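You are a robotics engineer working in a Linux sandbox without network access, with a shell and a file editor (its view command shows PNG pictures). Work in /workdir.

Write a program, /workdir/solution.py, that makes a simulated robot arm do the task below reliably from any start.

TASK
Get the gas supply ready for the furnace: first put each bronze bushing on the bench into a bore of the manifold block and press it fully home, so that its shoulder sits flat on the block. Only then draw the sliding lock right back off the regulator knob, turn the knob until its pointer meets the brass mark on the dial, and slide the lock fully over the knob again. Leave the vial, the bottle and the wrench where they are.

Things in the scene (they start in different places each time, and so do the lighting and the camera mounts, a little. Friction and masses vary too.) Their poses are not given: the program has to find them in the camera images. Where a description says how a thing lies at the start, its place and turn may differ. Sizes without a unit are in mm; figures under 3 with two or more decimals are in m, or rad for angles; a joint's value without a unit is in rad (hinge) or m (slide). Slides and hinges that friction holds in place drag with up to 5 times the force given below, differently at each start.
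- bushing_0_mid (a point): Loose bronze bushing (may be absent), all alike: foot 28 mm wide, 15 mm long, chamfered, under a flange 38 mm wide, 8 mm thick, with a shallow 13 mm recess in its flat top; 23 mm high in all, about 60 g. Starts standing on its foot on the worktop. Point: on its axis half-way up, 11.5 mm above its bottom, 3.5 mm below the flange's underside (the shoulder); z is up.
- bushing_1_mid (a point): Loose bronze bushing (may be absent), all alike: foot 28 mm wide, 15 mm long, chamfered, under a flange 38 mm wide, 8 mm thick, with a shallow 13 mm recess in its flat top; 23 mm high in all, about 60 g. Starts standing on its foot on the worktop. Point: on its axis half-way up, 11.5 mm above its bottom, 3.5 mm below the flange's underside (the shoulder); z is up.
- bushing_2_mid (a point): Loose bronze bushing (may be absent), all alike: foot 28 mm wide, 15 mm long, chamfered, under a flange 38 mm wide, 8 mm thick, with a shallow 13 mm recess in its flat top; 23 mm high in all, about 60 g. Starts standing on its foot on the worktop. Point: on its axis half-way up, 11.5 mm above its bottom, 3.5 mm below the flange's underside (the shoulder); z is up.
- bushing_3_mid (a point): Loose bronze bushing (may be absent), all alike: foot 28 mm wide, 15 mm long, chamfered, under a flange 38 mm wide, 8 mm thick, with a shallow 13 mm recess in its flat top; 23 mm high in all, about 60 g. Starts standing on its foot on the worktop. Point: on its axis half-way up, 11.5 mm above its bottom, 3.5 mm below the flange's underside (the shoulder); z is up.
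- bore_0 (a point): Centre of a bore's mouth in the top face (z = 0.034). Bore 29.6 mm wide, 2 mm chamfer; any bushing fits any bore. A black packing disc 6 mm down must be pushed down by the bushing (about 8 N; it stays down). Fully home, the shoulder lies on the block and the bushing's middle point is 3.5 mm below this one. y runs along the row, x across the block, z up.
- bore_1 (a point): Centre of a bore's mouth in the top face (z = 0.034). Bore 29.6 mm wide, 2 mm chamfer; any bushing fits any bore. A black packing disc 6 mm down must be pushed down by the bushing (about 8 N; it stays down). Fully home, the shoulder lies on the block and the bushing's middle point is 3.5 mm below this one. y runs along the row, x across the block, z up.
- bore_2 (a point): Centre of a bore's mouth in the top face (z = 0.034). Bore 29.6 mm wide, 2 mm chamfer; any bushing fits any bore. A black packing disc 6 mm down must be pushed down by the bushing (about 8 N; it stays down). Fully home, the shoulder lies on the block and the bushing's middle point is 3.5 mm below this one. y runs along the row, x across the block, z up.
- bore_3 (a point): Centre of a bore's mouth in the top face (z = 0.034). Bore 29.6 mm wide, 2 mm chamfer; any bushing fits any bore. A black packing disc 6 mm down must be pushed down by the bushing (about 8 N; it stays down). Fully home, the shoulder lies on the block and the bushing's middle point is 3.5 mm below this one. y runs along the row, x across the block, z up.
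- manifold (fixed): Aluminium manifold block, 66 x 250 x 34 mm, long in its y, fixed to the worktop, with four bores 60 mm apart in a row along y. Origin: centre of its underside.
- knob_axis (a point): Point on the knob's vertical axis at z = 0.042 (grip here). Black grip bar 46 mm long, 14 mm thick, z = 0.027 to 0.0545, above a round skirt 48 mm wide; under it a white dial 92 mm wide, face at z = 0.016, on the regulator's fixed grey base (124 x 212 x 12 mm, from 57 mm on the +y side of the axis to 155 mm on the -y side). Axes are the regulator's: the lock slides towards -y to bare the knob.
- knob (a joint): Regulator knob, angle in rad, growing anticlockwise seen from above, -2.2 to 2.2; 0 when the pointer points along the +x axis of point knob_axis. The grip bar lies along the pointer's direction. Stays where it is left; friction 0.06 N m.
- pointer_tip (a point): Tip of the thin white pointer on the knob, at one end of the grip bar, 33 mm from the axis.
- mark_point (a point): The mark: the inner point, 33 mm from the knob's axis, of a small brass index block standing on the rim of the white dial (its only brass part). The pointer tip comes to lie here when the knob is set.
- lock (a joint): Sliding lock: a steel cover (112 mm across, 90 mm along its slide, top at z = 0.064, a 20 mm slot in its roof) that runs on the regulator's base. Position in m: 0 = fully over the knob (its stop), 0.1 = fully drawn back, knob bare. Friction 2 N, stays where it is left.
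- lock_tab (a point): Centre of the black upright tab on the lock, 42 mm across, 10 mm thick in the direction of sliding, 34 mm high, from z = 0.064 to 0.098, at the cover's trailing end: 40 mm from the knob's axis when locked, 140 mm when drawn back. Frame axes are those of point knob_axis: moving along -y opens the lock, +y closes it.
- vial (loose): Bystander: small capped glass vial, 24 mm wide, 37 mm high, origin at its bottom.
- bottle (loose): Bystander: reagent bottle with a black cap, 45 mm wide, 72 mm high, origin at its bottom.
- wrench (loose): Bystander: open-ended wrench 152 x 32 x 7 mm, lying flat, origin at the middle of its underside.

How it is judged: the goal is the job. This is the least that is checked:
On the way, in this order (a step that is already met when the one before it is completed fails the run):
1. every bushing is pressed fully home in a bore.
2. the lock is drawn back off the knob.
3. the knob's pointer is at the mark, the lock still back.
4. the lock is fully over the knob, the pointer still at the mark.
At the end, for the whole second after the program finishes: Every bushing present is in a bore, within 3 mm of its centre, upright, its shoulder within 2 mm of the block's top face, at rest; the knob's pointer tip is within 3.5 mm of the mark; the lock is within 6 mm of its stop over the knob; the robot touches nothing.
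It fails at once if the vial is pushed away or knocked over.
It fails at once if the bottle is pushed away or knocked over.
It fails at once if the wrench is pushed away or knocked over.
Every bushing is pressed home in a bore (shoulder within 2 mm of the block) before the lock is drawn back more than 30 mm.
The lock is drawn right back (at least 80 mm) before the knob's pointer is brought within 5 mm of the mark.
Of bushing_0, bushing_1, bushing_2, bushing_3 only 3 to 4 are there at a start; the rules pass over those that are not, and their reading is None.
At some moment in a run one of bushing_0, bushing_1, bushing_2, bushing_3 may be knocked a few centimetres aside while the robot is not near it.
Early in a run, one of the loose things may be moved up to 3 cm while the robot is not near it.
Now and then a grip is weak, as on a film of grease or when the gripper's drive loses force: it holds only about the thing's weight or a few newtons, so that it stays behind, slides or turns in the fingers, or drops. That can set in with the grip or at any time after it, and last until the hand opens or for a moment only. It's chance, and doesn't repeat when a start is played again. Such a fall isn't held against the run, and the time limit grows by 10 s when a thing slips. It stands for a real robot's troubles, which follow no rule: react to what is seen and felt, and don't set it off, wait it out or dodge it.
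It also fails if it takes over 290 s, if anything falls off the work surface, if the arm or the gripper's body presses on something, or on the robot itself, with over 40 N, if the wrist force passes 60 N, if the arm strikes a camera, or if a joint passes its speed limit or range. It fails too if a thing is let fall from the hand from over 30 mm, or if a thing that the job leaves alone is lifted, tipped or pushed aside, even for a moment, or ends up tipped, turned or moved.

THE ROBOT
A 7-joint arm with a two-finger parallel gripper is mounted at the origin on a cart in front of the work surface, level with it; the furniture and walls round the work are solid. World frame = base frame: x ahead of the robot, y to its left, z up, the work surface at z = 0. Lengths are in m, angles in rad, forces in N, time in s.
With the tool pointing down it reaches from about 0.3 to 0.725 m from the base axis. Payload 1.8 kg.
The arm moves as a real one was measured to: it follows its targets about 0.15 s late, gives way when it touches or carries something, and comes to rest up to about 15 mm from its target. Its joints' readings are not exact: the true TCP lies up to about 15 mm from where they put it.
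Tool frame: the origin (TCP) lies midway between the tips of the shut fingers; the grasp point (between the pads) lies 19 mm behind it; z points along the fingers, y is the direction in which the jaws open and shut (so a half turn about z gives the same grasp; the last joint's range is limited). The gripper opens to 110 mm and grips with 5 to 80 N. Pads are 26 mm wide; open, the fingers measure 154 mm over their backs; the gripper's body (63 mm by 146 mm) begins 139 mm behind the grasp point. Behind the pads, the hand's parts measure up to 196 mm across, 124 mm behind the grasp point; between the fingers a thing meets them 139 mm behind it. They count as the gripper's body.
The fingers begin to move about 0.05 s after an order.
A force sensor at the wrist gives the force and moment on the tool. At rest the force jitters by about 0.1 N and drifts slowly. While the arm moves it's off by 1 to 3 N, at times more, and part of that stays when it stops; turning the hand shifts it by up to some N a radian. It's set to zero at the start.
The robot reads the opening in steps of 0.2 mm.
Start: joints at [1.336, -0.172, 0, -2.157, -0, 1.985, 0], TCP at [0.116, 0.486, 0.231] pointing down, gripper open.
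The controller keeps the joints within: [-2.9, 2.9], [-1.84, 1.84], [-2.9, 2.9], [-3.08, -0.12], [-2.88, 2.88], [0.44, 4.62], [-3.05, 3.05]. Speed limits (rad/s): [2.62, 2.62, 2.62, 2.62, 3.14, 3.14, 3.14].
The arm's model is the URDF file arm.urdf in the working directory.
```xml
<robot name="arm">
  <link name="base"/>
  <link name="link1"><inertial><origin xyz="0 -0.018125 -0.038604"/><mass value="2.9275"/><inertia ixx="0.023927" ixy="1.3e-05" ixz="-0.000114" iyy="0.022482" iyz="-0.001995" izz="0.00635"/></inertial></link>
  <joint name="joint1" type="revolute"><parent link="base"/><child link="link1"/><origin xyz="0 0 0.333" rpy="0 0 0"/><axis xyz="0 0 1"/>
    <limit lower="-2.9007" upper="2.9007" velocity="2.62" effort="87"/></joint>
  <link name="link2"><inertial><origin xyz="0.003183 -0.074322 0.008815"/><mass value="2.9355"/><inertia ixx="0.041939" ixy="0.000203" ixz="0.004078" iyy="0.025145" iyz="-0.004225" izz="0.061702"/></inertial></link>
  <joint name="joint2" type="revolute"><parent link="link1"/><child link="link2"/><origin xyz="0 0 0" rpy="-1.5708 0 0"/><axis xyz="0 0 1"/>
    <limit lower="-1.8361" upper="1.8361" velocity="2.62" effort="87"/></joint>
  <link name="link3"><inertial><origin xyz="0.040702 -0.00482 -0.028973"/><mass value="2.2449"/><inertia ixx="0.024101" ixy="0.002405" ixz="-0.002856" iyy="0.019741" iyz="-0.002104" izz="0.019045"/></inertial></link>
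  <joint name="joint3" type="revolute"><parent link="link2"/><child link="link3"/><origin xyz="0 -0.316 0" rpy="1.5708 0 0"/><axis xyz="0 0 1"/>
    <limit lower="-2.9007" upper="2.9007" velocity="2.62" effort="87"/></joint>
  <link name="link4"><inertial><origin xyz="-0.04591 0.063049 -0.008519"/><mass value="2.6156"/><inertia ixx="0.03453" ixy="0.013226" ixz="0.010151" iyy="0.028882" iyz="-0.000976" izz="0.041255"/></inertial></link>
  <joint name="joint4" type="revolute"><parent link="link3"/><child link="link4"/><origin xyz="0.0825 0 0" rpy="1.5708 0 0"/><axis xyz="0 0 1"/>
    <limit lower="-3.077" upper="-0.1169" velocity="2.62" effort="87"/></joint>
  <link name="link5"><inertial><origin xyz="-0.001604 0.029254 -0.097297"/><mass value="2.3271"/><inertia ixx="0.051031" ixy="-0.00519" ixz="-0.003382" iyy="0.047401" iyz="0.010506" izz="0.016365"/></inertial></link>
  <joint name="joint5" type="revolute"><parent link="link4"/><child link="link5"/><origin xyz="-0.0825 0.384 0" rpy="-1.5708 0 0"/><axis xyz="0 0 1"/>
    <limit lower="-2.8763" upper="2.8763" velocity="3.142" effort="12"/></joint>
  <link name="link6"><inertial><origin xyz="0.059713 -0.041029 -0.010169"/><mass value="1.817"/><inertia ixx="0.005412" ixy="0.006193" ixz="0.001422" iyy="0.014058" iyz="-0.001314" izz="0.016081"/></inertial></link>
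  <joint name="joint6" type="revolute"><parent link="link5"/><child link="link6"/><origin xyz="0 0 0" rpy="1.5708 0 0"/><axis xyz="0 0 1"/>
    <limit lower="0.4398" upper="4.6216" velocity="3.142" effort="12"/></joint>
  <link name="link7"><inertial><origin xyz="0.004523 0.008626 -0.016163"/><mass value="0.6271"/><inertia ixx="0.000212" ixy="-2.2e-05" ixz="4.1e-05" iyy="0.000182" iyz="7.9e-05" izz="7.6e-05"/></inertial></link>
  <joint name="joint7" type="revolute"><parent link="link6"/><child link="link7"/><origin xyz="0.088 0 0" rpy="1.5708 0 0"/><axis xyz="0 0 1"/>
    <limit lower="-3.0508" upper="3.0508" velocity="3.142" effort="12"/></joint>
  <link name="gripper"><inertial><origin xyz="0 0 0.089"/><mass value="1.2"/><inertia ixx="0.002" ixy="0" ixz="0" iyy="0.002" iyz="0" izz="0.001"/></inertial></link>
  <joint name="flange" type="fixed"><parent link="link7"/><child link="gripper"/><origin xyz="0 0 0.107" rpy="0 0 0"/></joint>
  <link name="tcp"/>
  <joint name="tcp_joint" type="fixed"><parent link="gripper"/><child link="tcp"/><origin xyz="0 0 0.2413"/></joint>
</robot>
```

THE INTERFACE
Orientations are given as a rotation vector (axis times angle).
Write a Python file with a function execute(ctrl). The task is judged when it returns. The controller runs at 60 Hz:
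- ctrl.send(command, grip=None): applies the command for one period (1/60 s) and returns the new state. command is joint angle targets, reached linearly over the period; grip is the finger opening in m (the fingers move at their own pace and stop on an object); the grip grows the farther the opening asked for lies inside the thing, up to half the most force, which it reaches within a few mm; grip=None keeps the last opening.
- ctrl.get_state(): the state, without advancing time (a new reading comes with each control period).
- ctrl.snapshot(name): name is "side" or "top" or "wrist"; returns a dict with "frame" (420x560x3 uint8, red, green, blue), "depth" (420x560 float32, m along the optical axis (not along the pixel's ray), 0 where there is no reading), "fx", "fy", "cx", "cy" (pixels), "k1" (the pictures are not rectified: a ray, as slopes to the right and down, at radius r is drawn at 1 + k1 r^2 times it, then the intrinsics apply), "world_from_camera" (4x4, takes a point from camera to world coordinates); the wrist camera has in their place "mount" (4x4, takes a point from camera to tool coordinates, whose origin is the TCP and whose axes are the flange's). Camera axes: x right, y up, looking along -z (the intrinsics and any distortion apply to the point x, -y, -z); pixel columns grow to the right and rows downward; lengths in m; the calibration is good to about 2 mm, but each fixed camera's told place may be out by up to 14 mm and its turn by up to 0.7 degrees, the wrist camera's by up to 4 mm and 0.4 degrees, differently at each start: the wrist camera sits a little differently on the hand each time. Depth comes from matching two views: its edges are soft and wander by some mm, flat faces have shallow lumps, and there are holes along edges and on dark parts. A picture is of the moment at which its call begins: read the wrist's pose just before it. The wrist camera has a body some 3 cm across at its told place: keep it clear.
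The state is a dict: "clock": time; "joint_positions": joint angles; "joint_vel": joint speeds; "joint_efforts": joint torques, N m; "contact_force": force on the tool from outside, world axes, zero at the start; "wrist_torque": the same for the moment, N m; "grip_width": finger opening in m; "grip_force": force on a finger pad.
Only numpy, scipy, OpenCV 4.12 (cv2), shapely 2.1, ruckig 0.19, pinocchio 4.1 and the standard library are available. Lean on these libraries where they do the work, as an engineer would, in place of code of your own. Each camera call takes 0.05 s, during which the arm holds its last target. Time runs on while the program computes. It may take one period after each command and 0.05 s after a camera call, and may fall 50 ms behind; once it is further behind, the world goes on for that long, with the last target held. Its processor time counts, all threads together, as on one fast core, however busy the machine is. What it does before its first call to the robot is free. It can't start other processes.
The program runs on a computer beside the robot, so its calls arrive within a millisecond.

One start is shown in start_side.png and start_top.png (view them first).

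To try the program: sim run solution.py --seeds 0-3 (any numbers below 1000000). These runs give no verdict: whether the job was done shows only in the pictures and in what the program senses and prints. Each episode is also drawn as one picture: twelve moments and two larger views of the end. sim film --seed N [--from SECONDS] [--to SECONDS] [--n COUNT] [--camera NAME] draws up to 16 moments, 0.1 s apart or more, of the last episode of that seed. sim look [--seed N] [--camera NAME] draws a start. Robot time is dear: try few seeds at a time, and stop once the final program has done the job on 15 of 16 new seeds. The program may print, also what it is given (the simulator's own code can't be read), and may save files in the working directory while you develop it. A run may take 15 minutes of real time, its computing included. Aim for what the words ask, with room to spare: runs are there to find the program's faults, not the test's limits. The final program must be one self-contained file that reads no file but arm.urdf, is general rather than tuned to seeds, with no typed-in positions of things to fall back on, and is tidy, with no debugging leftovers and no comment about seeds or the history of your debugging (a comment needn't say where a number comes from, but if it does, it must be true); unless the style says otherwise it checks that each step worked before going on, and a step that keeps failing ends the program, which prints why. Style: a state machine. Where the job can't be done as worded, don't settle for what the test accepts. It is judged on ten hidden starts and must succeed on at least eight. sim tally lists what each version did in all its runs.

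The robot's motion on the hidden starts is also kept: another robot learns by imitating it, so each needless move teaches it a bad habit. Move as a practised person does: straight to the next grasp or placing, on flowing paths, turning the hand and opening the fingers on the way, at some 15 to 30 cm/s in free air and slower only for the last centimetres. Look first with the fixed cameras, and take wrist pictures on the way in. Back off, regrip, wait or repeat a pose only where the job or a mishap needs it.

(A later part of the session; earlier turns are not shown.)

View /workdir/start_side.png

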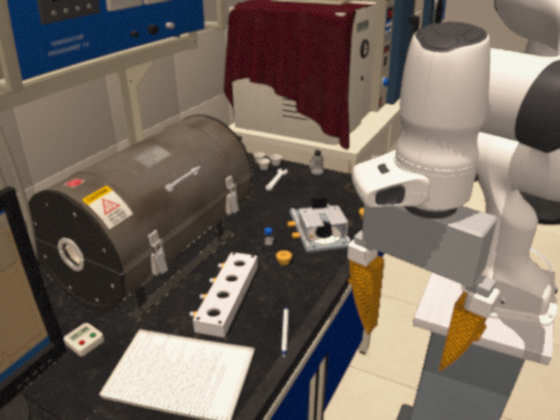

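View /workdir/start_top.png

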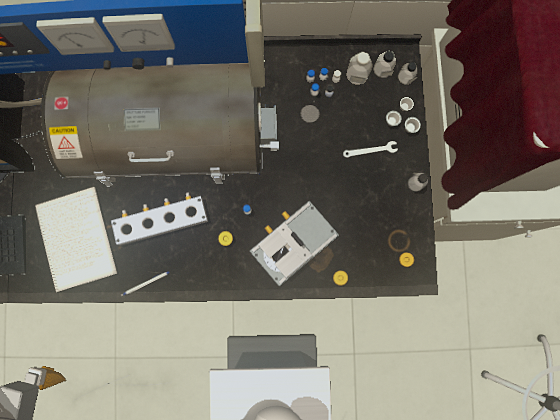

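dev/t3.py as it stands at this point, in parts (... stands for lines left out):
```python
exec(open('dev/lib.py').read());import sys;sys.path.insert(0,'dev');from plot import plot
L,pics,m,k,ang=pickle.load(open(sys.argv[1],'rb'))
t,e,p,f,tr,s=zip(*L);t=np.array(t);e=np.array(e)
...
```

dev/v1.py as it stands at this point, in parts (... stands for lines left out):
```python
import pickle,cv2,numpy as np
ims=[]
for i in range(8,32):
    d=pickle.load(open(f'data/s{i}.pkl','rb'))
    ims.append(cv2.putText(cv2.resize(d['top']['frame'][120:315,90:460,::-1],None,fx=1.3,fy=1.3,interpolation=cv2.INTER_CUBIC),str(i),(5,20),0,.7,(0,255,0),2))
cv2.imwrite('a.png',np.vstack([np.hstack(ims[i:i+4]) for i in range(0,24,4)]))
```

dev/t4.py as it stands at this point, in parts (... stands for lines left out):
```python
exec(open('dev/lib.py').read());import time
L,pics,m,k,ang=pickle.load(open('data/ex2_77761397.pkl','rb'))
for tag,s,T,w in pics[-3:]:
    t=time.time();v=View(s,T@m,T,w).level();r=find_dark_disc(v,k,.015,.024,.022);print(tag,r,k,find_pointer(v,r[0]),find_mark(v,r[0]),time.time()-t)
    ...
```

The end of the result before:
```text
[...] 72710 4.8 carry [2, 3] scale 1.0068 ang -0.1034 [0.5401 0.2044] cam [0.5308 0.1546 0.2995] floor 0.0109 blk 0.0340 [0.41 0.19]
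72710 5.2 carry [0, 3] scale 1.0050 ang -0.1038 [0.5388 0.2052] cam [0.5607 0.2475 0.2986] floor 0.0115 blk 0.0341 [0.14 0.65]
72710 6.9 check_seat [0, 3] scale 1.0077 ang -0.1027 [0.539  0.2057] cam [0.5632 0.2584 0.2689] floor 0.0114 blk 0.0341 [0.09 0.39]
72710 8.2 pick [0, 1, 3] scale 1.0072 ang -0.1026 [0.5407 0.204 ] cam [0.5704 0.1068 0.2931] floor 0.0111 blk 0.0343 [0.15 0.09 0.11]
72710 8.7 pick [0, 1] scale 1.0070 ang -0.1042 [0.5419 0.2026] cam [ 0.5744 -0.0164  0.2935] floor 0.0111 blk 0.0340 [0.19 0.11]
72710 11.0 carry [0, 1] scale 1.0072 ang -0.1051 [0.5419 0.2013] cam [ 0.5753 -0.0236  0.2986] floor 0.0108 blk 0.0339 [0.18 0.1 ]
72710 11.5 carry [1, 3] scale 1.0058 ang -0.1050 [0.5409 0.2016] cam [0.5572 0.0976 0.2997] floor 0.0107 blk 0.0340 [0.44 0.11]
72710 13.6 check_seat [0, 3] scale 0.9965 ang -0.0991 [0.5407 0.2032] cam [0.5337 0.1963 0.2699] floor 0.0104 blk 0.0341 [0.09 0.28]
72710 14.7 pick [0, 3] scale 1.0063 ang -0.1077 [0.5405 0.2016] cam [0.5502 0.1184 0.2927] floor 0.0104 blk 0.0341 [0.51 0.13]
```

```bash
cd /workdir; cat > dev/t8.py <<'E'
exec(open('dev/lib.py').read());import glob
S=[pickle.load(open(f'data/s{i}.pkl','rb')) for i in range(32)]
def go(start,shot,T,w,touch,i):
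    m=calibrate_mount(start,.110466);top=View(S[i]['top'],S[i]['top']['world_from_camera']).level();c,a=find_plate(top,BLOCK_SIZE,BLOCK_TOP,BORE_OFFSETS);B=c+np.outer(BORE_OFFSETS,heading(a+np.pi/2))
    v=View(shot,T@m,T,w).level();r={i:find_dark_disc(v,x,.029,BORE_RADIUS,.029) for i,x in enumerate(B)};r={i:x for i,x in r.items() if x}
    if len(r)<2:print(i,'none');return
    f=np.polyfit(BORE_OFFSETS[list(r)],[x[0] for x in r.values()],1);k=np.linalg.norm(f[0]);s=1+(k-1)*.88
    m2=calibrate_mount(dict(start,depth=start['depth']/s),.110466);v2=View(dict(shot,depth=shot['depth']/s),T@m2,T,w).level()
    dz=(v2.floor-v.floor)*1e3-(1-1/s)*30
    print(i,list(r),'ratio %.4f'%k,'blk %.2f'%(1e3*np.nanmedian([v.sample(v.height,disc(x[0],[.025]),.034) for x in r.values()])),'touch %.2f -> %.2f'%(touch,touch-dz))
T=np.eye(4);p=make_pose((.385,.19),.04,.2,.26);T[:3,:3]=hand_rotation(p);T[:3,3]=p[:3]
for f in glob.glob('data/ex3_*'):
    P=pickle.load(open(f,'rb'));t=int(f[9:-4])/1e3;i={18:0,12:5,4:9,16:10,17:15,14:23}[int(t*10)];go(P[0],P[1],T,.0385,t,i)
L,pics,m,k,ang=pickle.load(open('data/ex2_77761397.pkl','rb'));go(S[4]['wrist'],*pics[2][1:],.07,4)
E
python3 dev/t8.py
```

```text
15 [0, 1, 2, 3] ratio 1.0104 blk 33.92 touch 1.71 -> 0.52
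9 none
10 [0, 1] ratio 1.0058 blk 33.95 touch 1.68 -> 1.01
23 none
5 none
0 [0, 1, 2] ratio 1.0022 blk 33.83 touch 1.83 -> 1.58
4 none
```

```bash
cd /workdir; python3 - <<'E'
exec(open('dev/ed.py').read())
between('p1_arm','DRIVEN =','\n\nFAST','POSTURE = np.diag([0., 0, 6, 0, 1, 0, 0])   # the spare freedom keeps joints 3 and 5 near zero')
edit('p1_arm','''            step = np.linalg.solve(self.jacobian(q, self.tcp_frame)[:, DRIVEN], error)
            q[DRIVEN] += step''','''            system[7:, :7] = self.jacobian(q, self.tcp_frame)
            system[:7, 7:] = system[7:, :7].T
            step = np.linalg.solve(system, np.r_[-POSTURE @ q, error])[:7]
            q += step''','''        q, rotation = q.copy(), hand_rotation(pose)
''','''        q, rotation, system = q.copy(), hand_rotation(pose), np.zeros((13, 13))
        system[:7, :7] = POSTURE + 0.01 * np.eye(7)
''','azimuth - pose[3]]), 7)','azimuth - pose[3]]), 9)','q[0] - q[6] + wrap(yaw - q[0] + q[6])','rough + wrap(yaw - rough)','        yaw, tilt = hand_angles(tool[:3, :3])\n','        yaw, tilt = hand_angles(tool[:3, :3])\n        rough = q[0] + q[2] - q[6]\n',
'FAST = (0.27','FAST = (0.26')

between('p3_plan','    span = ','    strokes = [rise','''
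    def climb(base, times, poses, needed):
        """The slowest climb from base to the peak that stays clear, with the least head start."""
        gone = np.linalg.norm((poses - poses[0]) * [1, 1, 0, 0.05, 0.05, 0.05], axis=1)
        needed = np.where(gone > 0.003, needed - np.interp(gone, [0, 0.03], [0.7 * HEADROOM, 0.002]), 0)
        for lead in (0, 0.1, 0.2, 0.3, 0.45, 0.6, 0.9, 1.5):
            for speed in (0.03, 0.05, 0.08, 0.12, 0.2):
                stroke = Stroke(UP * (peak - base), (speed, *FAST[1:]), -lead)
                if ((stroke.end <= max(duration - 0.1, 0.3) or speed == 0.2)
                        and all(base + stroke.at(t)[2] > z for t, z in zip(times, needed) if z > base)):
                    return stroke
        return stroke

    rise = climb(start[2], times, poses, needed)
    fall = climb(end_height, times, poses[::-1], needed[::-1])
    fall.delta, fall.start = -fall.delta, duration - fall.end
''')
edit('p3_plan','''        self.furnish([])

''','''        bare = (np.abs(top_view.height) < 0.02) & (top_view.paleness < 1.7 * top_view.bench)
        bare = top_view.sample(bare.astype(np.uint8), self.grid.centres(), 0.0)
        self.bare = cv2.morphologyEx(bare, cv2.MORPH_CLOSE, np.ones((3, 3), np.uint8)) > 0
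        self.furnish([])

''','''    @staticmethod
    def place''','''    def free_spots(self, xy):
        """Places on the bare bench, 4 cm apart and with room round them, nearest to xy first."""
        room = self.grid.cell * cv2.distanceTransform((self.bare & (self.heights == 0)).astype(np.uint8), cv2.DIST_L2, 5)
        spots = self.grid.centres()[::10, ::10][room[::10, ::10] > 0.05]
        spots = spots[np.linalg.norm(spots, axis=1) > NEAREST_PASS]
        return spots[np.argsort(np.linalg.norm(spots - xy, axis=1))]

    @staticmethod
    def place''')

edit('p2_view','''        if share > 0.45 and depth.max() * pixel > 0.55 * FLANGE_RADIUS:
            found.append(Bushing(centre, top))
    return found
''','''        if share < 0.45 or depth.max() * pixel < 0.55 * FLANGE_RADIUS:
            continue
        if view.tool is None or abs(view.ring_height(centre, 0.0155, top) - top) < 0.004:
            found.append(Bushing(centre, top))
    return found


def find_bronze_lumps(view):
    """Bronze patches as large as a bushing, however it lies: (point, outline)."""
    lumps = []
    for outline in blobs(view.bronze, 40):
        inside = cv2.drawContours(np.zeros(view.depth.shape, np.uint8), [outline], 0, 1, -1) > 0
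        points = view.points[inside & (view.depth > 0)]
        if len(points) > 20:
            point = np.median(points, axis=0)
            area = inside.sum() * (np.median(view.depth[inside]) / view.focal[0]) ** 2
            if 0.0005 < area < 0.003 and 0.004 < point[2] < TAB_TOP and np.linalg.norm(point[:2]) < REACH:
                lumps.append((point, outline))
    return lumps


def bushing_distance(points, centre, axis):
    """Signed distance to a bushing, given its flange's centre and the direction from foot to flange."""
    along = (points - centre) @ axis
    radial = np.sqrt(np.maximum(((points - centre) ** 2).sum(axis=-1) - along ** 2, 0))

    def cylinder(radius, middle, length):
        out, past = radial - radius, np.abs(along - middle) - length / 2
        return np.hypot(np.maximum(out, 0), np.maximum(past, 0)) + np.minimum(np.maximum(out, past), 0)

    return np.minimum(cylinder(FLANGE_RADIUS, 0, FLANGE_THICKNESS), cylinder(FOOT_RADIUS, -FOOT_END / 2, FOOT_END))


def fit_bushing(view, point, outline, axis=None):
    """Flange centre and axis of a bushing in any attitude, from its depth and its outline; or None."""
    inside = cv2.drawContours(np.zeros(view.depth.shape, np.uint8), [outline], 0, 1, -1)
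    surface = view.points[(cv2.erode(inside, np.ones((5, 5), np.uint8)) > 0) & (view.depth > 0)]
    surface = surface[::max(len(surface) // 150, 1)]
    rim = outline[~view.near_hand[outline[:, 1], outline[:, 0]]][::4]
    if len(surface) < 40 or len(rim) < 12:
        return None
    sights = np.array([np.c_[view.on_plane(rim, z), np.full(len(rim), z)] for z in point[2] + np.arange(-0.03, 0.02, 0.0015)])

    def misfit(x):
        centre, direction = x[:3] / 1000, x[3:] / np.linalg.norm(x[3:])
        return 1000 * np.r_[bushing_distance(surface, centre, direction),
                            2 * bushing_distance(sights, centre, direction).min(axis=0), (np.linalg.norm(x[3:]) - 20) / 1000]

    axes = [axis] if axis is not None else [(0, 0, 1), (0, 0, -1), *np.c_[disc((0, 0), [0.95], 6)[0], np.full(6, 0.31)]]
    starts = [np.r_[1000 * point - [0, 0, 12] + 7 * np.array(a), 20 * np.array(a)] for a in axes]
    best = min((least_squares(misfit, x, loss="soft_l1", f_scale=0.7, max_nfev=25, ftol=1e-3) for x in starts),
               key=lambda fit: fit.cost)
    if np.percentile(np.abs(best.fun), 70) > 2:
        return None
    return best.x[:3] / 1000, best.x[3:] / np.linalg.norm(best.x[3:])
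''','"""Bushings seen as round flanges, with the height of their tops."""','"""Upright bushings, seen as round flanges, with the height of their tops."""',
'''    @cached_property
    def points''','''    def ring_height(self, centre, radius, z):
        """Median height of what is seen on a ring; NaN if the hand hides it."""
        ring = disc(centre, [radius], 36)
        heights = self.sample(self.height, ring, z)[self.sample(self.near_hand.astype(np.uint8), ring, z) == 0]
        heights = heights[np.isfinite(heights)]
        return np.median(heights) if len(heights) > 4 else np.nan

    @cached_property
    def points''','if share > 0.45 else None','if share > 0.45 and slant < 1.1 else None')
edit('p0_head','import linear_sum_assignment','import least_squares, linear_sum_assignment','BLOCK_SIZE, BLOCK_TOP =','FOOT_RADIUS, FOOT_END = 0.014, FOOT_LENGTH + FLANGE_THICKNESS / 2      # its end, from the flange\'s centre\nBLOCK_SIZE, BLOCK_TOP =')
E
cat > dev/p4_job.py <<'E'

# ---------------------------------------------------------------- the job

LEANS = (0.0, 0.09, 0.18, 0.26)    # leaning back keeps gripper and camera off the furnace
FLANGE_GRIP = 0.0055               # TCP below a bushing's top, so that the tips stay above its shoulder
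TIP_HALF_WIDTH = 0.006             # a leaning fingertip reaches this much lower per rad
PICK_OPENING, RELEASE_OPENING, SEARCH_OPENING = 0.058, 0.047, 0.085
TAB_OPENING, KNOB_OPENING = 0.044, 0.036
PRESS_OPENING = 0.016              # the tips stand on the flange either side of its recess
TAB_GRIP_Z, KNOB_GRIP_Z = 0.078, 0.038
PAD_GIVE = 0.008                   # the opening reads up to this much less than the thing held
MOST_PRESS = 46.0                  # N
SEATED_STEP = 0.0076               # how high a seated flange reads above the block in the soft depth
SEAT_TOLERANCE, POINTER_TOLERANCE, LOCK_TOLERANCE = 0.0008, 0.045, 0.0035
MOST_FAILURES = 6                  # of one kind
TIME_LIMIT = 275.0


class GiveUp(Exception):
    """The job cannot be finished; the message says why."""


def nearest(things, xy, reach, place=lambda thing: thing):
    best = min(things, key=lambda thing: np.linalg.norm(place(thing) - xy), default=None)
    return best if best is not None and np.linalg.norm(place(best) - xy) < reach else None


def turned(xy, angle):
    return xy[0] * heading(angle) + xy[1] * heading(angle + np.pi / 2)


class Job:
    """Each state is a method that does one step, checks it and returns the next state:

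        survey -> (pick -> carry -> insert -> check_seat) for each bushing
               -> open_lock -> turn_knob -> check_knob -> close_lock

    After a mishap, `press` finishes a bushing that stands proud, `search` and `inspect` find
    one that got away, and `stand_up` rights one that has fallen over.

    The layout is kept in the top camera's coordinates. Adding `shift` gives the arm's own, in
    which the worktop lies at height `floor`; wrist pictures keep both up to date."""

    def __init__(self, ctrl):
        self.arm = Arm(ctrl)
        self.failures = Counter()
        self.shift, self.floor = np.zeros(2), 0.0
        self.registered = False            # has the wrist camera been matched to the manifold?
        self.depth_scale, self.hand_shot, self.mount = 1.0, None, None
        self.space = self.block = self.block_bores = self.axis = self.turn = self.slide = None
        self.bores = None                  # in the arm's coordinates
        self.count, self.loose, self.seated, self.vials = 0, [], set(), []
        self.bore = self.lean = self.hang = self.proud = None      # of the bushing being dealt with
        self.stray = self.stray_axis = None                        # of a lost one, in the arm's coordinates
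        self.lock_position, self.pointer, self.mark, self.mark_readings = 0.0, None, None, []

    def run(self):
        state = self.survey
        try:
            while state:
                if self.arm.now > TIME_LIMIT:
                    raise GiveUp("out of time")
                state = state()
            print(f"Done after {self.arm.now:.1f} s.")
        except GiveUp as reason:
            self.arm.brake()
            self.arm.run(self.arm.arrival + 0.2)
            print(f"Gave up in state {state.__name__}: {reason}.")

    def retry(self, state, reason):
        self.failures[reason] += 1
        if self.failures[reason] >= MOST_FAILURES:
            raise GiveUp(f"{reason}, {MOST_FAILURES} times")
        print(f"{self.arm.now:.1f} s: {reason}.")
        return state

    # ------------------------------------------------------------ looking

    def calibrate(self):
        shot, _, width = self.hand_shot
        self.mount = calibrate_mount(dict(shot, depth=shot["depth"] / self.depth_scale), width)

    def look(self):
        shot, tool, width = self.arm.snapshot("wrist")
        view = View(dict(shot, depth=shot["depth"] / self.depth_scale), tool @ self.mount, tool, width).level()
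        if view:
            self.floor = view.floor
        return view

    def look_from_top(self):
        shot = self.arm.snapshot("top")[0]
        view = View(shot, shot["world_from_camera"]).level()
        if view is None:
            raise GiveUp("the top camera does not see the worktop")
        return view

    def note_vials(self, places):
        for xy in places:
            old = nearest(self.vials, xy, 0.06)
            self.vials = [vial for vial in self.vials if vial is not old] + [xy]

    def note_bushings(self, top_view):
        """Follow loose bushings that have moved; those hidden by the arm keep their places."""
        seen = [b.xy for b in find_bushings(top_view) if nearest(self.block_bores, b.xy, 0.035) is None]
        if seen and self.loose:
            gaps = np.linalg.norm(np.array([b.xy for b in self.loose])[:, None] - np.array(seen), axis=2)
            for old, new in zip(*linear_sum_assignment(np.minimum(gaps, 0.08))):
                if gaps[old, new] < 0.08:
                    self.loose[old] = self.loose[old]._replace(xy=seen[new])

    def see_bores(self, view, reach):
        """Indices, places and weights of the empty bores in sight."""
        found = [(index, find_dark_disc(view, xy, reach, BORE_RADIUS, PACKING_EDGE))
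                 for index, xy in enumerate(self.bores) if index not in self.seated]
        found = [(index, *result) for index, result in found if result]
        return [np.array(column) for column in zip(*found)] or [[], [], []]

    def register(self, view):
        """Match the wrist camera to the manifold; the bores' known pitch also gauges its depth."""
        indices, places, _ = self.see_bores(view, 0.04)
        if len(indices) < 3:
            return
        row, centre = np.polyfit(BORE_OFFSETS[indices], places, 1)
        stretch = np.linalg.norm(row)
        if abs(stretch - 1) > 0.04 or np.abs(places - centre - np.outer(BORE_OFFSETS[indices], row)).max() > 0.002:
            return
        self.depth_scale = 1 + (stretch - 1) * (1 - PACKING_EDGE / view.pose[2, 3])
        self.calibrate()
        centre = view.pose[:2, 3] + (centre - view.pose[:2, 3]) / stretch
        self.bores = centre + np.outer(BORE_OFFSETS, row / stretch)
        self.shift, self.registered = centre - self.block[0], True

    def note_bores(self, view):
        """Move the row of bores to the empty ones in sight, trusting those next to the target most."""
        indices, places, weights = self.see_bores(view, 0.008 if self.registered else 0.025)
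        if len(indices):
            weights = weights / (1 + np.abs(indices - self.bore)) ** 2
            gain = weights.sum() / (weights.sum() + 0.02) if self.registered else 1.0
            self.bores = self.bores + gain * np.average(places - self.bores[indices], axis=0, weights=weights)
            self.shift, self.registered = self.bores[self.bore] - self.block_bores[self.bore], True

    def note_knob(self, view):
        """Read the knob's axis, its pointer and the mark; True if the pointer was seen."""
        found = view and find_dark_disc(view, self.axis + self.shift, 0.015, SKIRT_RADIUS, SKIRT_MIDDLE)
        if not found:
            return False
        axis, weight = found
        self.shift = axis - self.axis
        mark = find_mark(view, axis)
        if mark is not None:
            self.mark_readings.append((wrap(mark - self.turn), weight ** 2))
            angles, weights = zip(*self.mark_readings)
            self.mark = np.average(angles, weights=weights)
        pointer = find_pointer(view, axis)
        if pointer is not None:
            self.pointer = wrap(pointer - self.turn)
        return pointer is not None

    # ------------------------------------------------------------ planning

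    @property
    def offset(self):
        """From the top camera's coordinates to the arm's, as a change of pose."""
        return moved(self.shift, self.floor)

    @property
    def tab(self):
        return self.axis - (TAB_LOCKED + self.lock_position) * self.slide

    def furnish(self, seated=True):
        """Put everything known into the height map, the seated bushings only if asked."""
        block, block_turn = self.block
        things = [(rectangle(block, BLOCK_SIZE, block_turn), BLOCK_TOP),
                  (rectangle(block, FITTINGS_SIZE, block_turn), FITTINGS_TOP),
                  (rectangle(self.axis - BASE_TO_AXIS * self.slide, BASE_SIZE, self.turn), DIAL_TOP),
                  (rectangle(self.axis - self.lock_position * self.slide, COVER_SIZE, self.turn), COVER_TOP),
                  (rectangle(self.tab, TAB_SIZE, self.turn), TAB_TOP),
                  (disc(self.axis, [SKIRT_RADIUS]), BAR_TOP)]
        things += [(disc(xy, [VIAL_RADIUS + 0.003]), VIAL_TOP + 0.008) for xy in self.vials]
        things += [(disc(b.xy, [FLANGE_RADIUS]), b.top) for b in self.loose]
        things += [(disc(self.block_bores[index], [FLANGE_RADIUS]), SEATED_TOP) for index in self.seated if seated]
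        self.space.furnish(things)

    def choose(self, poses, costs, opening):
        """Index of the cheapest pose within reach, counting a lack of elbow room as a cost."""
        lack = np.maximum(ELBOW_ROOM - self.space.clearance(np.array(poses), opening), 0)
        for index in np.argsort(costs + 150 * lack + 100 * (lack > ELBOW_ROOM - 0.003)):
            if self.arm.reaches(poses[index]):
                return index
        raise GiveUp("the place is out of reach")

    def best_pose(self, xy, z, opening, yaw, lean):
        """A pose at a round thing, turned from `yaw` only as far as room and reach demand."""
        turns = np.arange(-1.7, 1.71, 0.1)
        poses = [make_pose(xy, z, yaw + turn, lean) for turn in turns]
        return poses[self.choose(poses, np.abs(turns), opening)]

    def choose_bore(self):
        """Fill from the far end, so that the bores on the way stay in sight; lean only as needed."""
        free = [index for index in np.argsort(self.block_bores[:, 1]) if index not in self.seated]
        self.bore = free[self.count - len(self.seated) - 1]
        self.space.furnish([])
        poses = np.array([make_pose(self.block_bores[self.bore], SEATED_TOP, 0, lean) for lean in LEANS])
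        roomy = self.space.clearance(poses, RELEASE_OPENING) > ELBOW_ROOM + 0.005
        self.lean = LEANS[roomy.argmax() if roomy.any() else -1]

    def knob_grasp(self):
        """The hand's yaw less the pointer's angle, and its tilt, that leave room for the whole turn.
        The camera is wanted on the pointer's side, from where it sees pointer and mark."""
        self.space.furnish([])
        tilts = np.vstack([(0, 0), *disc((0, 0), [0.06, 0.12, 0.18, 0.25], 8)])
        options = []
        for flip in (0, -np.copysign(np.pi, self.pointer + self.mark)):
            yaws = self.turn + flip + np.linspace(self.pointer, self.mark, 8)
            turning = abs(yaws[0] - self.arm.goal[3]) + abs(yaws[-1] - self.turn) + 2.5 * bool(flip)
            for tilt in tilts:
                poses = np.array([(*self.axis, KNOB_GRIP_Z, yaw, *tilt) for yaw in yaws])
                lack = max(ELBOW_ROOM - self.space.clearance(poses, KNOB_OPENING).min(), 0)
                options.append((turning + 10 * np.linalg.norm(tilt) + 300 * lack, self.turn + flip, tilt, poses))
                if not lack:
                    break
        for _, yaw, tilt, poses in sorted(options, key=lambda option: option[0]):
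            if self.arm.reaches(poses[0]) and self.arm.reaches(poses[-1]):
                return yaw, tilt
        raise GiveUp("the knob is out of reach")

    # ------------------------------------------------------------ moving

    def travel(self, goal, opening, hang=0.0):
        """Start an arc towards a pose in the arm's coordinates, to follow the present motion."""
        def safe_height(poses):
            return self.space.safe_height(poses - self.offset, opening, hang) + self.floor

        self.furnish()
        start = max(self.arm.soon, self.arm.arrival - 0.15)
        for stroke in plan_travel(self.arm.goal, goal, safe_height):
            stroke.start += start
            self.arm.strokes.append(stroke)

    def open_on_the_way(self, opening):
        self.arm.run(min(self.arm.now + 0.5, self.arm.arrival - 0.3))
        self.arm.opening = opening

    def home_in(self, locate, stop=None):
        """Take wrist pictures on the way in and steer to the pose that `locate` makes of each,
        keeping the height. True once the hand is closing on a target that it has just seen."""
        arm, floor = self.arm, self.floor
        aheads = 0.42 + 0.45 * np.arange(3 if self.registered else 7)[::-1]
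        moments = [arm.arrival - ahead for ahead in aheads if arm.arrival - ahead > arm.now + 0.1]
        for count in range(len(moments) + 3):
            if arm.run(moments[count] if count < len(moments) else arm.arrival - 0.1, stop):
                return False
            view = self.look()
            pose = locate(view) if view else None
            if pose is not None:
                pose[2], floor = arm.goal[2] + self.floor - floor, self.floor
                if arm.aim(pose).length < 0.006 and count >= len(moments) - 1:
                    return True
        return False

    def descend(self, z, limits):
        """Start going straight down to a height above the worktop as the approach ends."""
        return self.arm.add(UP * (z + self.floor - self.arm.goal[2]), limits, self.arm.arrival - 0.27)

    def go_down(self, z):
        """Lower the hand; False, after backing off, if it lands on something."""
        arm, start, force = self.arm, self.arm.goal, self.arm.force[2]
        self.descend(z, LOWERING)
        if arm.run(arm.arrival - 0.13, lambda: arm.force[2] - force > 8):
            arm.halt()
            arm.run(arm.aim(start).end)
            return False
        return True

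    def grip(self, size):
        """Shut the fingers; True if they stopped on something of the given size."""
        arm = self.arm
        arm.opening, arm.trimming = 0.0, False
        arm.run(arm.now + 0.5, lambda: arm.state["grip_force"] > 1 and arm.width < size + 0.005 or self.lost(size))
        arm.run(max(arm.now + 0.04, arm.arrival))
        arm.halt()
        arm.trimming = True
        return not self.lost(size) and arm.width < size + 0.006

    def lost(self, size=2 * FLANGE_RADIUS):
        return self.arm.width < size - PAD_GIVE

    def release(self, opening):
        """Take the load off the hand, then set the opening."""
        arm = self.arm
        arm.halt()
        arm.push, arm.trimming = np.zeros(3), False
        arm.run(arm.now + 0.07)
        arm.opening = opening
        arm.run(arm.now + 0.5, lambda: arm.width > opening - 0.005)
        arm.halt()
        arm.trimming = True

    def press_down(self, contact, home, stop=None):
        """Go down until a bushing is home, which it should be with the TCP at height `home`.
        It is due to resist from height `contact`; False if it does so well above that."""
        arm, force = self.arm, self.arm.force[2]
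        stroke = self.descend(home - 0.003, PRESSING)
        drag, pressed, still = 0.0, 0.0, 0
        while arm.now < stroke.end + 2.5:
            arm.step()
            height, resistance, sinking = arm.pose()[2] - self.floor, arm.force[2] - force, -arm.velocity[2]
            arm.trimming = arm.trimming and height > contact + 0.007
            still = still + 1 if sinking < 0.006 else 0
            if stop and stop() or height > contact + 0.003 and resistance > 10 and still > 6:
                return False
            if height > contact + 0.003:
                continue
            if home + 0.002 < height < contact - 0.002 and not still:
                drag = 0.7 * drag + 0.3 * resistance
            if still > 4 and (resistance > MOST_PRESS - 4 or height < home + 0.0015 and resistance > drag + 8):
                break
            if resistance < MOST_PRESS - 4 and sinking < 0.025 and (resistance > 3 or arm.now > stroke.end):
                pressed = min(pressed + 50 * DT, MOST_PRESS)
            arm.push = np.array([0, 0, -pressed])
        return True

    # ------------------------------------------------------------ states: bushings

    def survey(self):
        self.hand_shot = self.arm.snapshot("wrist")
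        self.calibrate()
        view = self.look_from_top()
        self.block, regulator = find_plate(view, BLOCK_SIZE, BLOCK_TOP, BORE_OFFSETS), find_regulator(view)
        if not self.block or not regulator:
            return self.retry(self.survey, "manifold or regulator not found")
        self.loose = [Bushing(b.xy, BUSHING_HEIGHT) for b in find_bushings(view) if np.linalg.norm(b.xy) < REACH]
        self.count, self.vials = len(self.loose), find_vials(view)
        if self.count not in BUSHING_COUNTS:
            return self.retry(self.survey, "wrong number of bushings seen")
        self.bores = self.block_bores = self.block[0] + np.outer(BORE_OFFSETS, heading(self.block[1] + np.pi / 2))
        self.axis, self.turn = regulator
        self.slide = heading(self.turn + np.pi / 2)
        self.lock_position = find_lock(view, self.axis, self.turn)
        self.space = Space(view)
        self.space.clear(rectangle(self.block[0], np.add(BLOCK_SIZE, 0.02), self.block[1]), BLOCK_TOP + 0.03)
        self.space.clear(rectangle(self.axis - BASE_TO_AXIS * self.slide, np.add(BASE_SIZE, 0.02), self.turn), TAB_TOP + 0.015)
        self.arm.step()
        return self.pick

    def pick(self):
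        arm = self.arm
        self.choose_bore()
        self.hang = BUSHING_HEIGHT - FLANGE_GRIP + TIP_HALF_WIDTH * self.lean
        target, top = self.loose.pop(int(np.argmin([np.linalg.norm(b.xy + self.shift - arm.goal[:2]) for b in self.loose])))

        def grasp():
            self.furnish()
            z = top - BUSHING_HEIGHT + self.hang
            return self.best_pose(target, z, PICK_OPENING, np.arctan2(target[1], target[0]) / 2, self.lean)

        def locate(view):
            nonlocal target, pose
            if not self.registered:
                self.register(view)
                if self.registered:
                    return pose + self.offset
            others = [b.xy for b in self.loose]
            seen = [b.xy - self.shift for b in find_bushings(view) if abs(b.top - top) < 0.004]
            xy = nearest([xy for xy in seen if nearest(others, xy, min(np.linalg.norm(xy - target), 0.03)) is None], target, 0.09)
            if xy is None:
                return None
            knocked = self.registered and np.linalg.norm(xy - target) > 0.012
            if knocked:
                target = xy
            self.shift = self.shift + xy - target
            shoved = [v - self.shift for v in find_vials(view) if nearest(self.vials, v - self.shift, 0.012) is None]
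            if knocked or shoved and self.registered:
                self.note_vials(shoved)
                pose = grasp()
                between = np.linspace(arm.goal - self.offset, pose, 6)
                lift = self.space.safe_height(between, PICK_OPENING, 0).max() + self.floor - arm.goal[2]
                arm.add(UP * max(lift, 0), FAST)
            return pose + self.offset

        pose = grasp()
        self.travel(pose + self.offset + UP * 0.035, PICK_OPENING)
        self.open_on_the_way(PICK_OPENING)
        if not self.home_in(locate):
            return self.retry(self.search, "bushing not where it was")
        if not self.go_down(pose[2]):
            return self.retry(self.search, "fingers landed on something")
        if not self.grip(2 * FLANGE_RADIUS):
            self.release(PICK_OPENING)
            return self.retry(self.search, "missed the bushing")
        return self.carry

    def carry(self):
        self.furnish(seated=False)
        pose = self.best_pose(self.block_bores[self.bore], SEATED_TOP, RELEASE_OPENING, 0.0, self.lean)

        def locate(view):
            self.note_bores(view)
            tcp = view.tool[:3, 3]
            held = nearest([b for b in find_bushings(view) if abs(b.top - tcp[2]) < 0.012], tcp[:2], 0.015, lambda b: b.xy)
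            if held is None or not self.registered:
                return None
            self.hang = tcp[2] - held.top + BUSHING_HEIGHT
            aside = turned(held.xy - tcp[:2], pose[3] - hand_angles(view.tool[:3, :3])[0])
            return np.r_[self.bores[self.bore] - aside, pose[2:]]

        self.travel(np.r_[self.bores[self.bore], BLOCK_TOP + self.hang + self.floor, pose[3:]], 2 * FLANGE_RADIUS, self.hang)
        if self.home_in(locate, self.lost):
            return self.insert
        if self.lost():
            self.arm.brake()
            return self.retry(self.search, "bushing slipped out of the fingers")
        return self.retry(self.set_aside, "bushing does not sit square in the fingers")

    def insert(self):
        arm = self.arm
        home = BLOCK_TOP - FOOT_LENGTH + self.hang
        if self.press_down(home + PACKING_STROKE, home, self.lost):
            self.release(RELEASE_OPENING)
            return self.check_seat
        arm.halt()
        arm.push, arm.trimming = np.zeros(3), True
        if self.lost():
            return self.retry(self.search, "bushing slipped out of the fingers")
        reason = "bushing caught on the bore's rim"
        arm.add(UP * 0.012, BRISK)
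        return self.retry(self.set_aside if self.failures[reason] % 2 else self.carry, reason)

    def check_seat(self):
        view = self.look()
        bushing = view and nearest(find_bushings(view), self.bores[self.bore], 0.005, lambda b: b.xy)
        if not bushing or bushing.top > SEATED_TOP + PACKING_STROKE + 0.002:
            return self.retry(self.search, "bushing is not in its bore")
        block = view.ring_height(self.bores[self.bore], 0.027, BLOCK_TOP)
        self.proud = bushing.top - SEATED_STEP - (block if abs(block - BLOCK_TOP) < 0.001 else BLOCK_TOP)
        if self.proud > SEAT_TOLERANCE:
            return self.retry(self.press, "bushing is not fully home")
        self.seated.add(self.bore)
        if len(self.seated) == self.count:
            return self.open_lock
        view = self.look_from_top()
        self.note_bushings(view)
        self.note_vials(find_vials(view))
        return self.pick if self.loose else self.search

    # ------------------------------------------------------------ states: mishaps

    def press(self):
        """Press a bushing that stands proud in its bore home with the fingertips."""
        arm, top = self.arm, SEATED_TOP + self.proud
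        self.furnish(seated=False)
        pose = self.best_pose(self.block_bores[self.bore], SEATED_TOP, RELEASE_OPENING, 0.0, self.lean)
        self.travel(np.r_[self.bores[self.bore], top + 0.012 + self.floor, pose[3:]], RELEASE_OPENING)
        arm.run(arm.arrival - 0.15)
        arm.opening = PRESS_OPENING
        arm.run(arm.now + 0.15)
        low_tip = TIP_HALF_WIDTH * self.lean
        self.press_down(top + low_tip + 0.001, SEATED_TOP + low_tip)
        self.release(PRESS_OPENING)
        arm.run(arm.add(UP * 0.02, BRISK).start + 0.15)
        arm.opening = RELEASE_OPENING
        arm.run(arm.now + 0.15)
        return self.check_seat

    def unknown_lumps(self, view, shift):
        """Bushing-sized lumps that are none of the bushings accounted for."""
        known = [b.xy for b in self.loose] + [self.block_bores[index] for index in self.seated]
        return [lump for lump in find_bronze_lumps(view) if nearest(known, lump[0][:2] - shift, 0.017) is None]

    def search(self):
        """Look for a bushing that is unaccounted for, from where the hand is or else from further off."""
        arm = self.arm
        arm.run(arm.now + 0.1)
        arm.opening = max(arm.opening, RELEASE_OPENING)
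        arm.run(arm.add(UP * max(0.08 + self.floor - arm.goal[2], 0), FAST).end - 0.15)
        arm.opening = SEARCH_OPENING
        arm.run(arm.arrival + 0.15)
        view, top_view = self.look(), self.look_from_top()
        self.note_vials(find_vials(top_view))
        places = [point for point, _ in self.unknown_lumps(view, self.shift)] if view else []
        places = places or [point + np.r_[self.shift, 0] for point, _ in self.unknown_lumps(top_view, 0)]
        if places:
            self.stray = min(places, key=lambda point: np.linalg.norm(point[:2] - arm.goal[:2]))
            return self.inspect
        azimuth = np.arctan2(arm.goal[1], arm.goal[0])
        azimuth += 0.35 if azimuth < 0.3 else -0.8
        self.travel(make_pose(NEAREST_PASS * heading(azimuth), 0.15, azimuth / 2), SEARCH_OPENING)
        return self.retry(self.search, "lost bushing is not in sight")

    def see_stray(self, view, axis=None):
        """Fit the stray bushing's attitude; True if it lies where it was last seen."""
        lump = nearest(self.unknown_lumps(view, self.shift), self.stray[:2], 0.06, lambda lump: lump[0][:2])
        fit = lump and fit_bushing(view, *lump, axis)
        if not fit:
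            return False
        at_rest = np.linalg.norm(fit[0] - self.stray) < 0.003
        self.stray, self.stray_axis = fit
        return at_rest

    def inspect(self):
        """From above the stray bushing, see how it lies once it is at rest, and decide what it needs."""
        arm = self.arm
        self.furnish()
        xy, z = self.stray[:2] - self.shift, self.stray[2] + 0.055
        lean = LEANS[-1] if self.space.clearance(make_pose(xy, z, 0)[None], SEARCH_OPENING)[0] < ELBOW_ROOM else 0
        self.travel(self.best_pose(xy, z, SEARCH_OPENING, np.arctan2(xy[1], xy[0]) / 2, lean) + self.offset, SEARCH_OPENING)
        arm.run(arm.arrival)
        self.stray_axis = None
        for _ in range(12):
            view = self.look()
            at_rest = view and self.see_stray(view)
            arm.step()
            if at_rest or self.stray_axis is None:
                break
        if not at_rest:
            return self.retry(self.search, "cannot make out how the bushing lies")
        if self.stray_axis[2] < np.cos(0.15):
            return self.stand_up
        top = self.stray[2] + FLANGE_THICKNESS / 2
        bore = int(np.argmin(np.linalg.norm(self.bores - self.stray[:2], axis=1)))
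        if np.linalg.norm(self.bores[bore] - self.stray[:2]) < 0.005 and top < SEATED_TOP + PACKING_STROKE + 0.002:
            self.bore, self.lean = bore, max(lean, self.lean)
            self.bores = self.bores + self.stray[:2] - self.bores[bore]
            return self.check_seat
        self.loose.append(Bushing(self.stray[:2] - self.shift, BUSHING_HEIGHT if top < BUSHING_HEIGHT + 0.003 else top))
        return self.pick

    def put_down(self, z, lean, size):
        """Set what is held down on a free spot, with the TCP at height z and the given lean."""
        arm = self.arm
        self.furnish()
        here = arm.goal - self.offset
        poses = [make_pose(xy, z, here[3] + turn, lean) for xy in self.space.free_spots(here[:2])[:12]
                 for turn in np.arange(-3, 3.1, 0.5)]
        costs = np.array([8 * np.linalg.norm(pose[:2] - here[:2]) + abs(pose[3] - here[3]) for pose in poses])
        pose = poses[self.choose(poses, costs, PICK_OPENING)]
        self.travel(pose + self.offset, size, 0.03)
        if arm.run(arm.arrival - 0.2, lambda: self.lost(size)):
            arm.brake()
            return
        self.look()
        force = arm.force[2]
        arm.run(self.descend(z - 0.002, GENTLE).end + 0.1, lambda: arm.force[2] - force > 3.5)
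        self.release(size + 0.014)

    def set_aside(self):
        """Put the held bushing back on the bench, to take it afresh."""
        self.put_down(self.hang, self.lean, 2 * FLANGE_RADIUS)
        return self.search

    def stand_up(self):
        """Take a fallen bushing across its axis with the hand leaning one way, and set it down
        leaning the other. One that is upside down is taken by its foot and laid on its side first."""
        axis = self.stray_axis
        fallen = np.arccos(axis[2])
        swing, along, size = (fallen, 0.0, 2 * FLANGE_RADIUS) if fallen < 2.0 else (1.7, 0.005 - FOOT_END, 2 * FOOT_RADIUS)
        bearings = [np.arctan2(axis[1], axis[0])] if fallen < 2.9 else np.arange(0, 2 * np.pi, np.pi / 8)
        options = [(wrap(bearing + np.pi * (side < 0)), -side * first, side * (swing - first)) for bearing in bearings
                   for side in (1, -1) for first in np.linspace(swing - MOST_LEAN, MOST_LEAN, 9)]

        def grasp(yaw, lean, _):
            pose = make_pose((0, 0), 0, yaw, lean)
            pose[:3] = self.stray + along * self.stray_axis + 0.002 * hand_rotation(pose)[:, 2] - np.r_[self.shift, 0]
            return pose

        def locate(view):
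            self.see_stray(view, self.stray_axis)
            return grasp(*option) + self.offset

        self.furnish()
        costs = np.array([0.3 * abs(yaw - self.arm.goal[3]) + lean ** 2 + final ** 2 for yaw, lean, final in options])
        option = options[self.choose([grasp(*option) for option in options], costs, PICK_OPENING)]
        self.travel(grasp(*option) + self.offset + UP * 0.04, PICK_OPENING)
        self.arm.opening = PICK_OPENING
        if not self.home_in(locate) or not self.go_down(grasp(*option)[2]) or not self.grip(size):
            self.release(PICK_OPENING)
            return self.retry(self.search, "missed the fallen bushing")
        self.put_down(FOOT_END - 0.002 * np.cos(option[2]), option[2], size)
        return self.retry(self.search, "turned a fallen bushing over")

    # ------------------------------------------------------------ states: regulator

    def tab_grasp(self):
        return make_pose(self.tab, TAB_GRIP_Z, self.turn, LEANS[-1]) + self.offset

    def slide_lock(self, position):
        """With the hand on its way to the tab, take it and slide the lock to its stop at `position`.
        True if the stop was felt."""
        arm = self.arm

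        def locate(view):
            xy = find_tab(view, self.tab + self.shift)
            if xy is None:
                return None
            self.shift = xy - self.tab
            return self.tab_grasp()

        if not self.home_in(locate) or not self.go_down(TAB_GRIP_Z) or not self.grip(TAB_SIZE[1]):
            return False
        way = self.slide if position == 0 else -self.slide
        start, force, drags = arm.pose()[:2], arm.force[:2], []
        arm.trimming = False
        main = arm.add(moved(way * max(abs(position - self.lock_position) - 0.007, 0)), SLIDING)
        creep = arm.add(moved(way * 0.05), GENTLE, main.end - 0.25)

        def at_stop():
            resistance, speed = (force - arm.force[:2]) @ way, arm.velocity[:2] @ way
            if speed > 0.03:
                drags.append(resistance)
            return speed < 0.005 and resistance > (np.median(drags) + 5 if len(drags) > 8 else 14)

        felt = arm.run(creep.end, at_stop)
        self.lock_position -= (arm.pose()[:2] - start) @ self.slide
        return felt

    def open_lock(self):
        self.travel(self.tab_grasp(), TAB_OPENING)
        self.open_on_the_way(TAB_OPENING)
        felt = self.slide_lock(LOCK_TRAVEL)
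        self.release(KNOB_OPENING)
        if felt:
            self.lock_position = LOCK_TRAVEL
            self.shift = self.arm.pose()[:2] - self.tab
        view = self.look()
        if felt and self.note_knob(view):
            drawn = (self.axis + self.shift - view.tool[:2, 3]) @ self.slide - TAB_LOCKED
            if drawn > LOCK_TRAVEL - 0.008:
                return self.turn_knob
        return self.retry(self.open_lock, "lock did not come right back")

    def turn_knob(self):
        arm = self.arm
        if self.mark is None:
            self.travel(make_pose(self.axis - 0.06 * heading(self.turn), 0.12, self.turn, LEANS[-1]) + self.offset, KNOB_OPENING)
            arm.run(arm.arrival - 0.2)
            self.note_knob(self.look())
            return self.turn_knob if self.mark is not None else self.retry(self.turn_knob, "mark not seen")
        yaw, tilt = self.knob_grasp()

        def grasp():
            return np.r_[self.axis, KNOB_GRIP_Z, yaw + self.pointer, tilt] + self.offset

        self.travel(grasp(), KNOB_OPENING)
        self.open_on_the_way(KNOB_OPENING)
        if not self.home_in(lambda view: grasp() if self.note_knob(view) else None):
            return self.retry(self.turn_knob, "knob not seen")
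        if not self.go_down(KNOB_GRIP_Z) or not self.grip(BAR_THICKNESS):
            self.release(KNOB_OPENING)
            return self.retry(self.turn_knob, "missed the knob")
        arm.run(arm.add(moved(yaw=yaw + self.mark - arm.goal[3]), FAST).end)
        view = self.look()
        pointer = view and find_pointer(view, self.axis + self.shift)
        short = 0.0 if pointer is None else wrap(self.turn + self.mark - pointer)
        if 0.6 * POINTER_TOLERANCE < abs(short) < 0.3:
            arm.run(arm.add(moved(yaw=short), FAST).end + 0.05)
        self.release(TAB_OPENING)
        return self.check_knob

    def check_knob(self):
        """Read the pointer as the hand rises and sets off for the tab."""
        arm, readings = self.arm, []
        self.travel(self.tab_grasp(), TAB_OPENING)
        while len(readings) < 2 and arm.now < arm.arrival:
            arm.run(arm.now + 0.18)
            if self.note_knob(self.look()):
                readings.append(self.pointer)
        if readings and abs(np.mean(readings) - self.mark) < POINTER_TOLERANCE:
            return self.close_lock
        arm.brake()
        return self.retry(self.turn_knob, "pointer is not at the mark")

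    def close_lock(self):
        arm = self.arm
        felt = self.slide_lock(0.0)
        self.release(TAB_OPENING)
        arm.run(arm.add(UP * 0.045, BRISK).start + 0.15)
        view = self.look()
        tab = view and find_tab(view, self.tab + self.shift)
        if tab is not None:
            self.lock_position = (self.axis + self.shift - tab) @ self.slide - TAB_LOCKED
        if not felt or self.lock_position > LOCK_TOLERANCE:
            self.travel(self.tab_grasp(), TAB_OPENING)
            return self.retry(self.close_lock, "lock is not fully over the knob")
        arm.run(arm.arrival + 0.1)
        return None


def execute(ctrl):
    Job(ctrl).run()
E
python3 - <<'E'
exec(open('dev/ed.py').read())
edit('p0_head','PACKING_STROKE = 0.009','PACKING_STROKE, PACKING_EDGE = 0.009, 0.029         # the edge: height of a bore\'s dark outline\nFITTINGS_SIZE, FITTINGS_TOP = (0.111, 0.21), 0.025  # a box round the fittings on the block\'s side\nBUSHING_COUNTS = (3, 4)','POINTER_RADIUS, KNOB_RANGE = 0.046, 0.016, 0.033, 2.2','POINTER_RADIUS = 0.046, 0.016, 0.033')
edit('p4_job','FLANGE_GRIP = 0.0055','MOST_LEAN = 0.9                    # when righting a fallen bushing\nFLANGE_GRIP = 0.0055')
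edit('debug',"close_lock stand_up'","close_lock stand_up inspect set_aside'","'proud',9)","'proud',9)","getattr(j,'proud',9)*1e3","(j.proud or 0)*1e3","'maxF %.0f'","'lean',j.lean,'maxF %.0f'",
"key='%d'%(abs(j.mount[:3,3]).sum()*1e7%1e5);print('  log',key,","key='%d'%(abs(pics[1][3][0]['world_from_camera']).sum()*1e7%1e5);print('  log',key,'scale %.4f'%j.depth_scale,",
"np.clip(r[0]['depth']*2e4","np.clip(r[0]['depth']/(j.depth_scale if 'mount' in r[0] else 1)*2e4",
"            if name=='knob_grasp'","            if name=='inspect':print('  %.1f stray'%a.now,j.stray,j.stray_axis,r.__name__)\n            if name=='knob_grasp'",
"a.state['grip_force'],j.floor))","a.state['grip_force'],j.floor))\n        if 'TICK' in globals():TICK(j,ev)")
E
sh dev/build.sh; sim run dev/dbg.py --seeds 5,25,3,28
```

```text
seed 5: ran (36.33 s, 0.28 s of it while the program computed)
  peaks (forces smoothed over 0.04 s; joint_speed as a share of its limit): {'wrist_N': 17.82, 'joint_speed': 0.71}
  printed:
      6.9 seat bore 2 proud -0.1 hang 19.6 lean 0.26 maxF 19 lat 3
      14.7 seat bore 1 proud 0.1 hang 19.7 lean 0.26 maxF 20 lat 3
      21.5 seat bore 0 proud -0.2 hang 19.7 lean 0.26 maxF 19 lat 3
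      26.1 open_lock 100.0
      knob from -1.10 to 0.18 0.0 [0. 0.]
      30.9 knob pointer 0.166 mark 0.183
      35.0 close_lock -1.5
    Done after 35.0 s.
      log 72207 scale 1.0000 [(0.4333, 'LAG 0.24')]
seed 25: ran (32.52 s, 1.6 s of it while the program computed)
  peaks (forces smoothed over 0.04 s; joint_speed as a share of its limit): {'wrist_N': 11.64, 'joint_speed': 0.44}
  printed:
      grip False 0.014535000000000001 16.843381243525073
    4.5 s: missed the bushing.
      6.8 stray [ 0.5502 -0.0522  0.0185] [-0.0016 -0.0096  1.    ] pick
      grip False 0.014364 17.54013025900349
    8.7 s: missed the bushing.
      10.9 stray [ 0.5573 -0.0242  0.0184] [-0.0065 -0.0016  1.    ] pick
      grip False 0.016074 9.29611743777059
    12.8 s: missed the bushing.
      15.2 stray [ 0.5651 -0.0028  0.0185] [-0.0082 -0.0012  1.    ] pick
      grip False 0.014364 15.58656477369368
    17.4 s: missed the bushing.
      20.0 stray [ 0.5581 -0.0202  0.0183] [-0.0176 -0.0031  0.9998] pick
    21.9 s: bushing slipped out of the fingers.
      24.3 stray [ 0.5536 -0.0377  0.0183] [-0.0049 -0.0051  1.    ] pick
      grip False 0.018639 19.34911547927186
    26.1 s: missed the bushing.
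      28.4 stray [ 0.5596 -0.0126  0.0184] [-0.0034 -0.0052  1.    ] pick
      grip False 0.015048 7.690344942966476
    Gave up in state pick: missed the bushing, 6 times.
      log 78672 scale 1.0129 [(0.4333, 'LAG 0.25'), (6.6667, 'LAG 0.15'), (6.85, 'LAG 0.12'), (10.7583, 'LAG 0.12'), (10.9333, 'LAG 0.11'), (14.9833, 'LAG 0.12'), (15.1667, 'LAG 0.12'), (19.7917, 'LAG 0.14'), (19.9833, 'LAG 0.12'), (24.125, 'LAG 0.12'), (24.3083, 'LAG 0.12'), (28.225, 'LAG 0.13'), (28.4333, 'LAG 0.14')]
seed 3: ran (32.01 s, 1.62 s of it while the program computed)
  peaks (forces smoothed over 0.04 s; joint_speed as a share of its limit): {'wrist_N': 9.07, 'joint_speed': 0.27}
  printed:
    3.6 s: bushing slipped out of the fingers.
      5.8 stray [0.4308 0.1026 0.0185] [-0.013   0.0071  0.9999] pick
    7.4 s: bushing slipped out of the fingers.
      9.3 stray [0.4296 0.1018 0.0185] [-0.0332  0.0063  0.9994] pick
      grip False 0.013680000000000001 4.776216981117614
    11.1 s: missed the bushing.
      13.1 stray [0.4308 0.1022 0.0186] [-0.0044 -0.0122  0.9999] pick
      grip False 0.013680000000000001 4.486972820595838
    14.9 s: missed the bushing.
      16.8 stray [0.4296 0.1019 0.0185] [-0.0059 -0.0139  0.9999] pick
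      grip False 0.013680000000000001 4.475984419696033
    18.7 s: missed the bushing.
      20.6 stray [0.4295 0.102  0.0183] [-0.0167 -0.0151  0.9997] pick
      grip False 0.013680000000000001 4.472764208621811
    22.4 s: missed the bushing.
      24.4 stray [0.4298 0.1013 0.0184] [-0.0398 -0.0053  0.9992] pick
      grip False 0.013680000000000001 4.497674043523148
    26.3 s: missed the bushing.
      28.2 stray [0.4295 0.1014 0.0185] [-0.0148 -0.0017  0.9999] pick
      grip False 0.013680000000000001 4.654795285023283
    Gave up in state pick: missed the bushing, 6 times.
      log 34799 scale 1.0085 [(0.4167, 'LAG 0.23'), (5.5833, 'LAG 0.13'), (5.7667, 'LAG 0.12'), (9.1333, 'LAG 0.10'), (9.3, 'LAG 0.10'), (12.8833, 'LAG 0.10'), (13.0667, 'LAG 0.12'), (16.6583, 'LAG 0.11'), (16.8417, 'LAG 0.12'), (20.4417, 'LAG 0.10'), (20.6167, 'LAG 0.11'), (24.2333, 'LAG 0.13'), (24.425, 'LAG 0.12'), (28.025, 'LAG 0.12'), (28.2083, 'LAG 0.12')]
seed 28: ran (29.21 s, 1.38 s of it while the program computed)
  peaks (forces smoothed over 0.04 s; joint_speed as a share of its limit): {'wrist_N': 5.53, 'joint_speed': 0.33}
  printed:
      grip False 0.009576000000000001 2.110221494513098
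    3.6 s: missed the bushing.
      6.2 stray [0.4241 0.1249 0.0183] [-0.0004  0.0057  1.    ] pick
      grip False 0.009576000000000001 1.7398087814217433
    8.3 s: missed the bushing.
      10.9 stray [0.424  0.125  0.0185] [0.01   0.0037 0.9999] pick
      grip False 0.009576000000000001 1.7327292601112276
    13.0 s: missed the bushing.
      15.6 stray [0.4241 0.1249 0.0184] [0.0133 0.0074 0.9999] pick
      grip False 0.009576000000000001 1.7408222565427423
    17.7 s: missed the bushing.
      20.3 stray [0.4245 0.1247 0.0185] [0.0063 0.0044 1.    ] pick
      grip False 0.009576000000000001 1.4008787943207324
    22.5 s: missed the bushing.
      25.1 stray [0.4242 0.125  0.0183] [-0.0078  0.013   0.9999] pick
      grip False 0.009576000000000001 1.439072023859751
    Gave up in state pick: missed the bushing, 6 times.
      log 98019 scale 1.0112 [(0.425, 'LAG 0.24'), (5.9833, 'LAG 0.12'), (6.1583, 'LAG 0.11'), (10.6917, 'LAG 0.13'), (10.875, 'LAG 0.12'), (15.3833, 'LAG 0.11'), (15.5833, 'LAG 0.13'), (20.125, 'LAG 0.14'), (20.3417, 'LAG 0.15'), (24.9083, 'LAG 0.13'), (25.0917, 'LAG 0.12')]
seed 3 drawn, picture: /workdir/pics/film_48_3.png
seed 5 drawn, picture: /workdir/pics/film_48_5.png
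seed 25 drawn, picture: /workdir/pics/film_48_25.png
seed 28 drawn, picture: /workdir/pics/film_48_28.png
4 run
```

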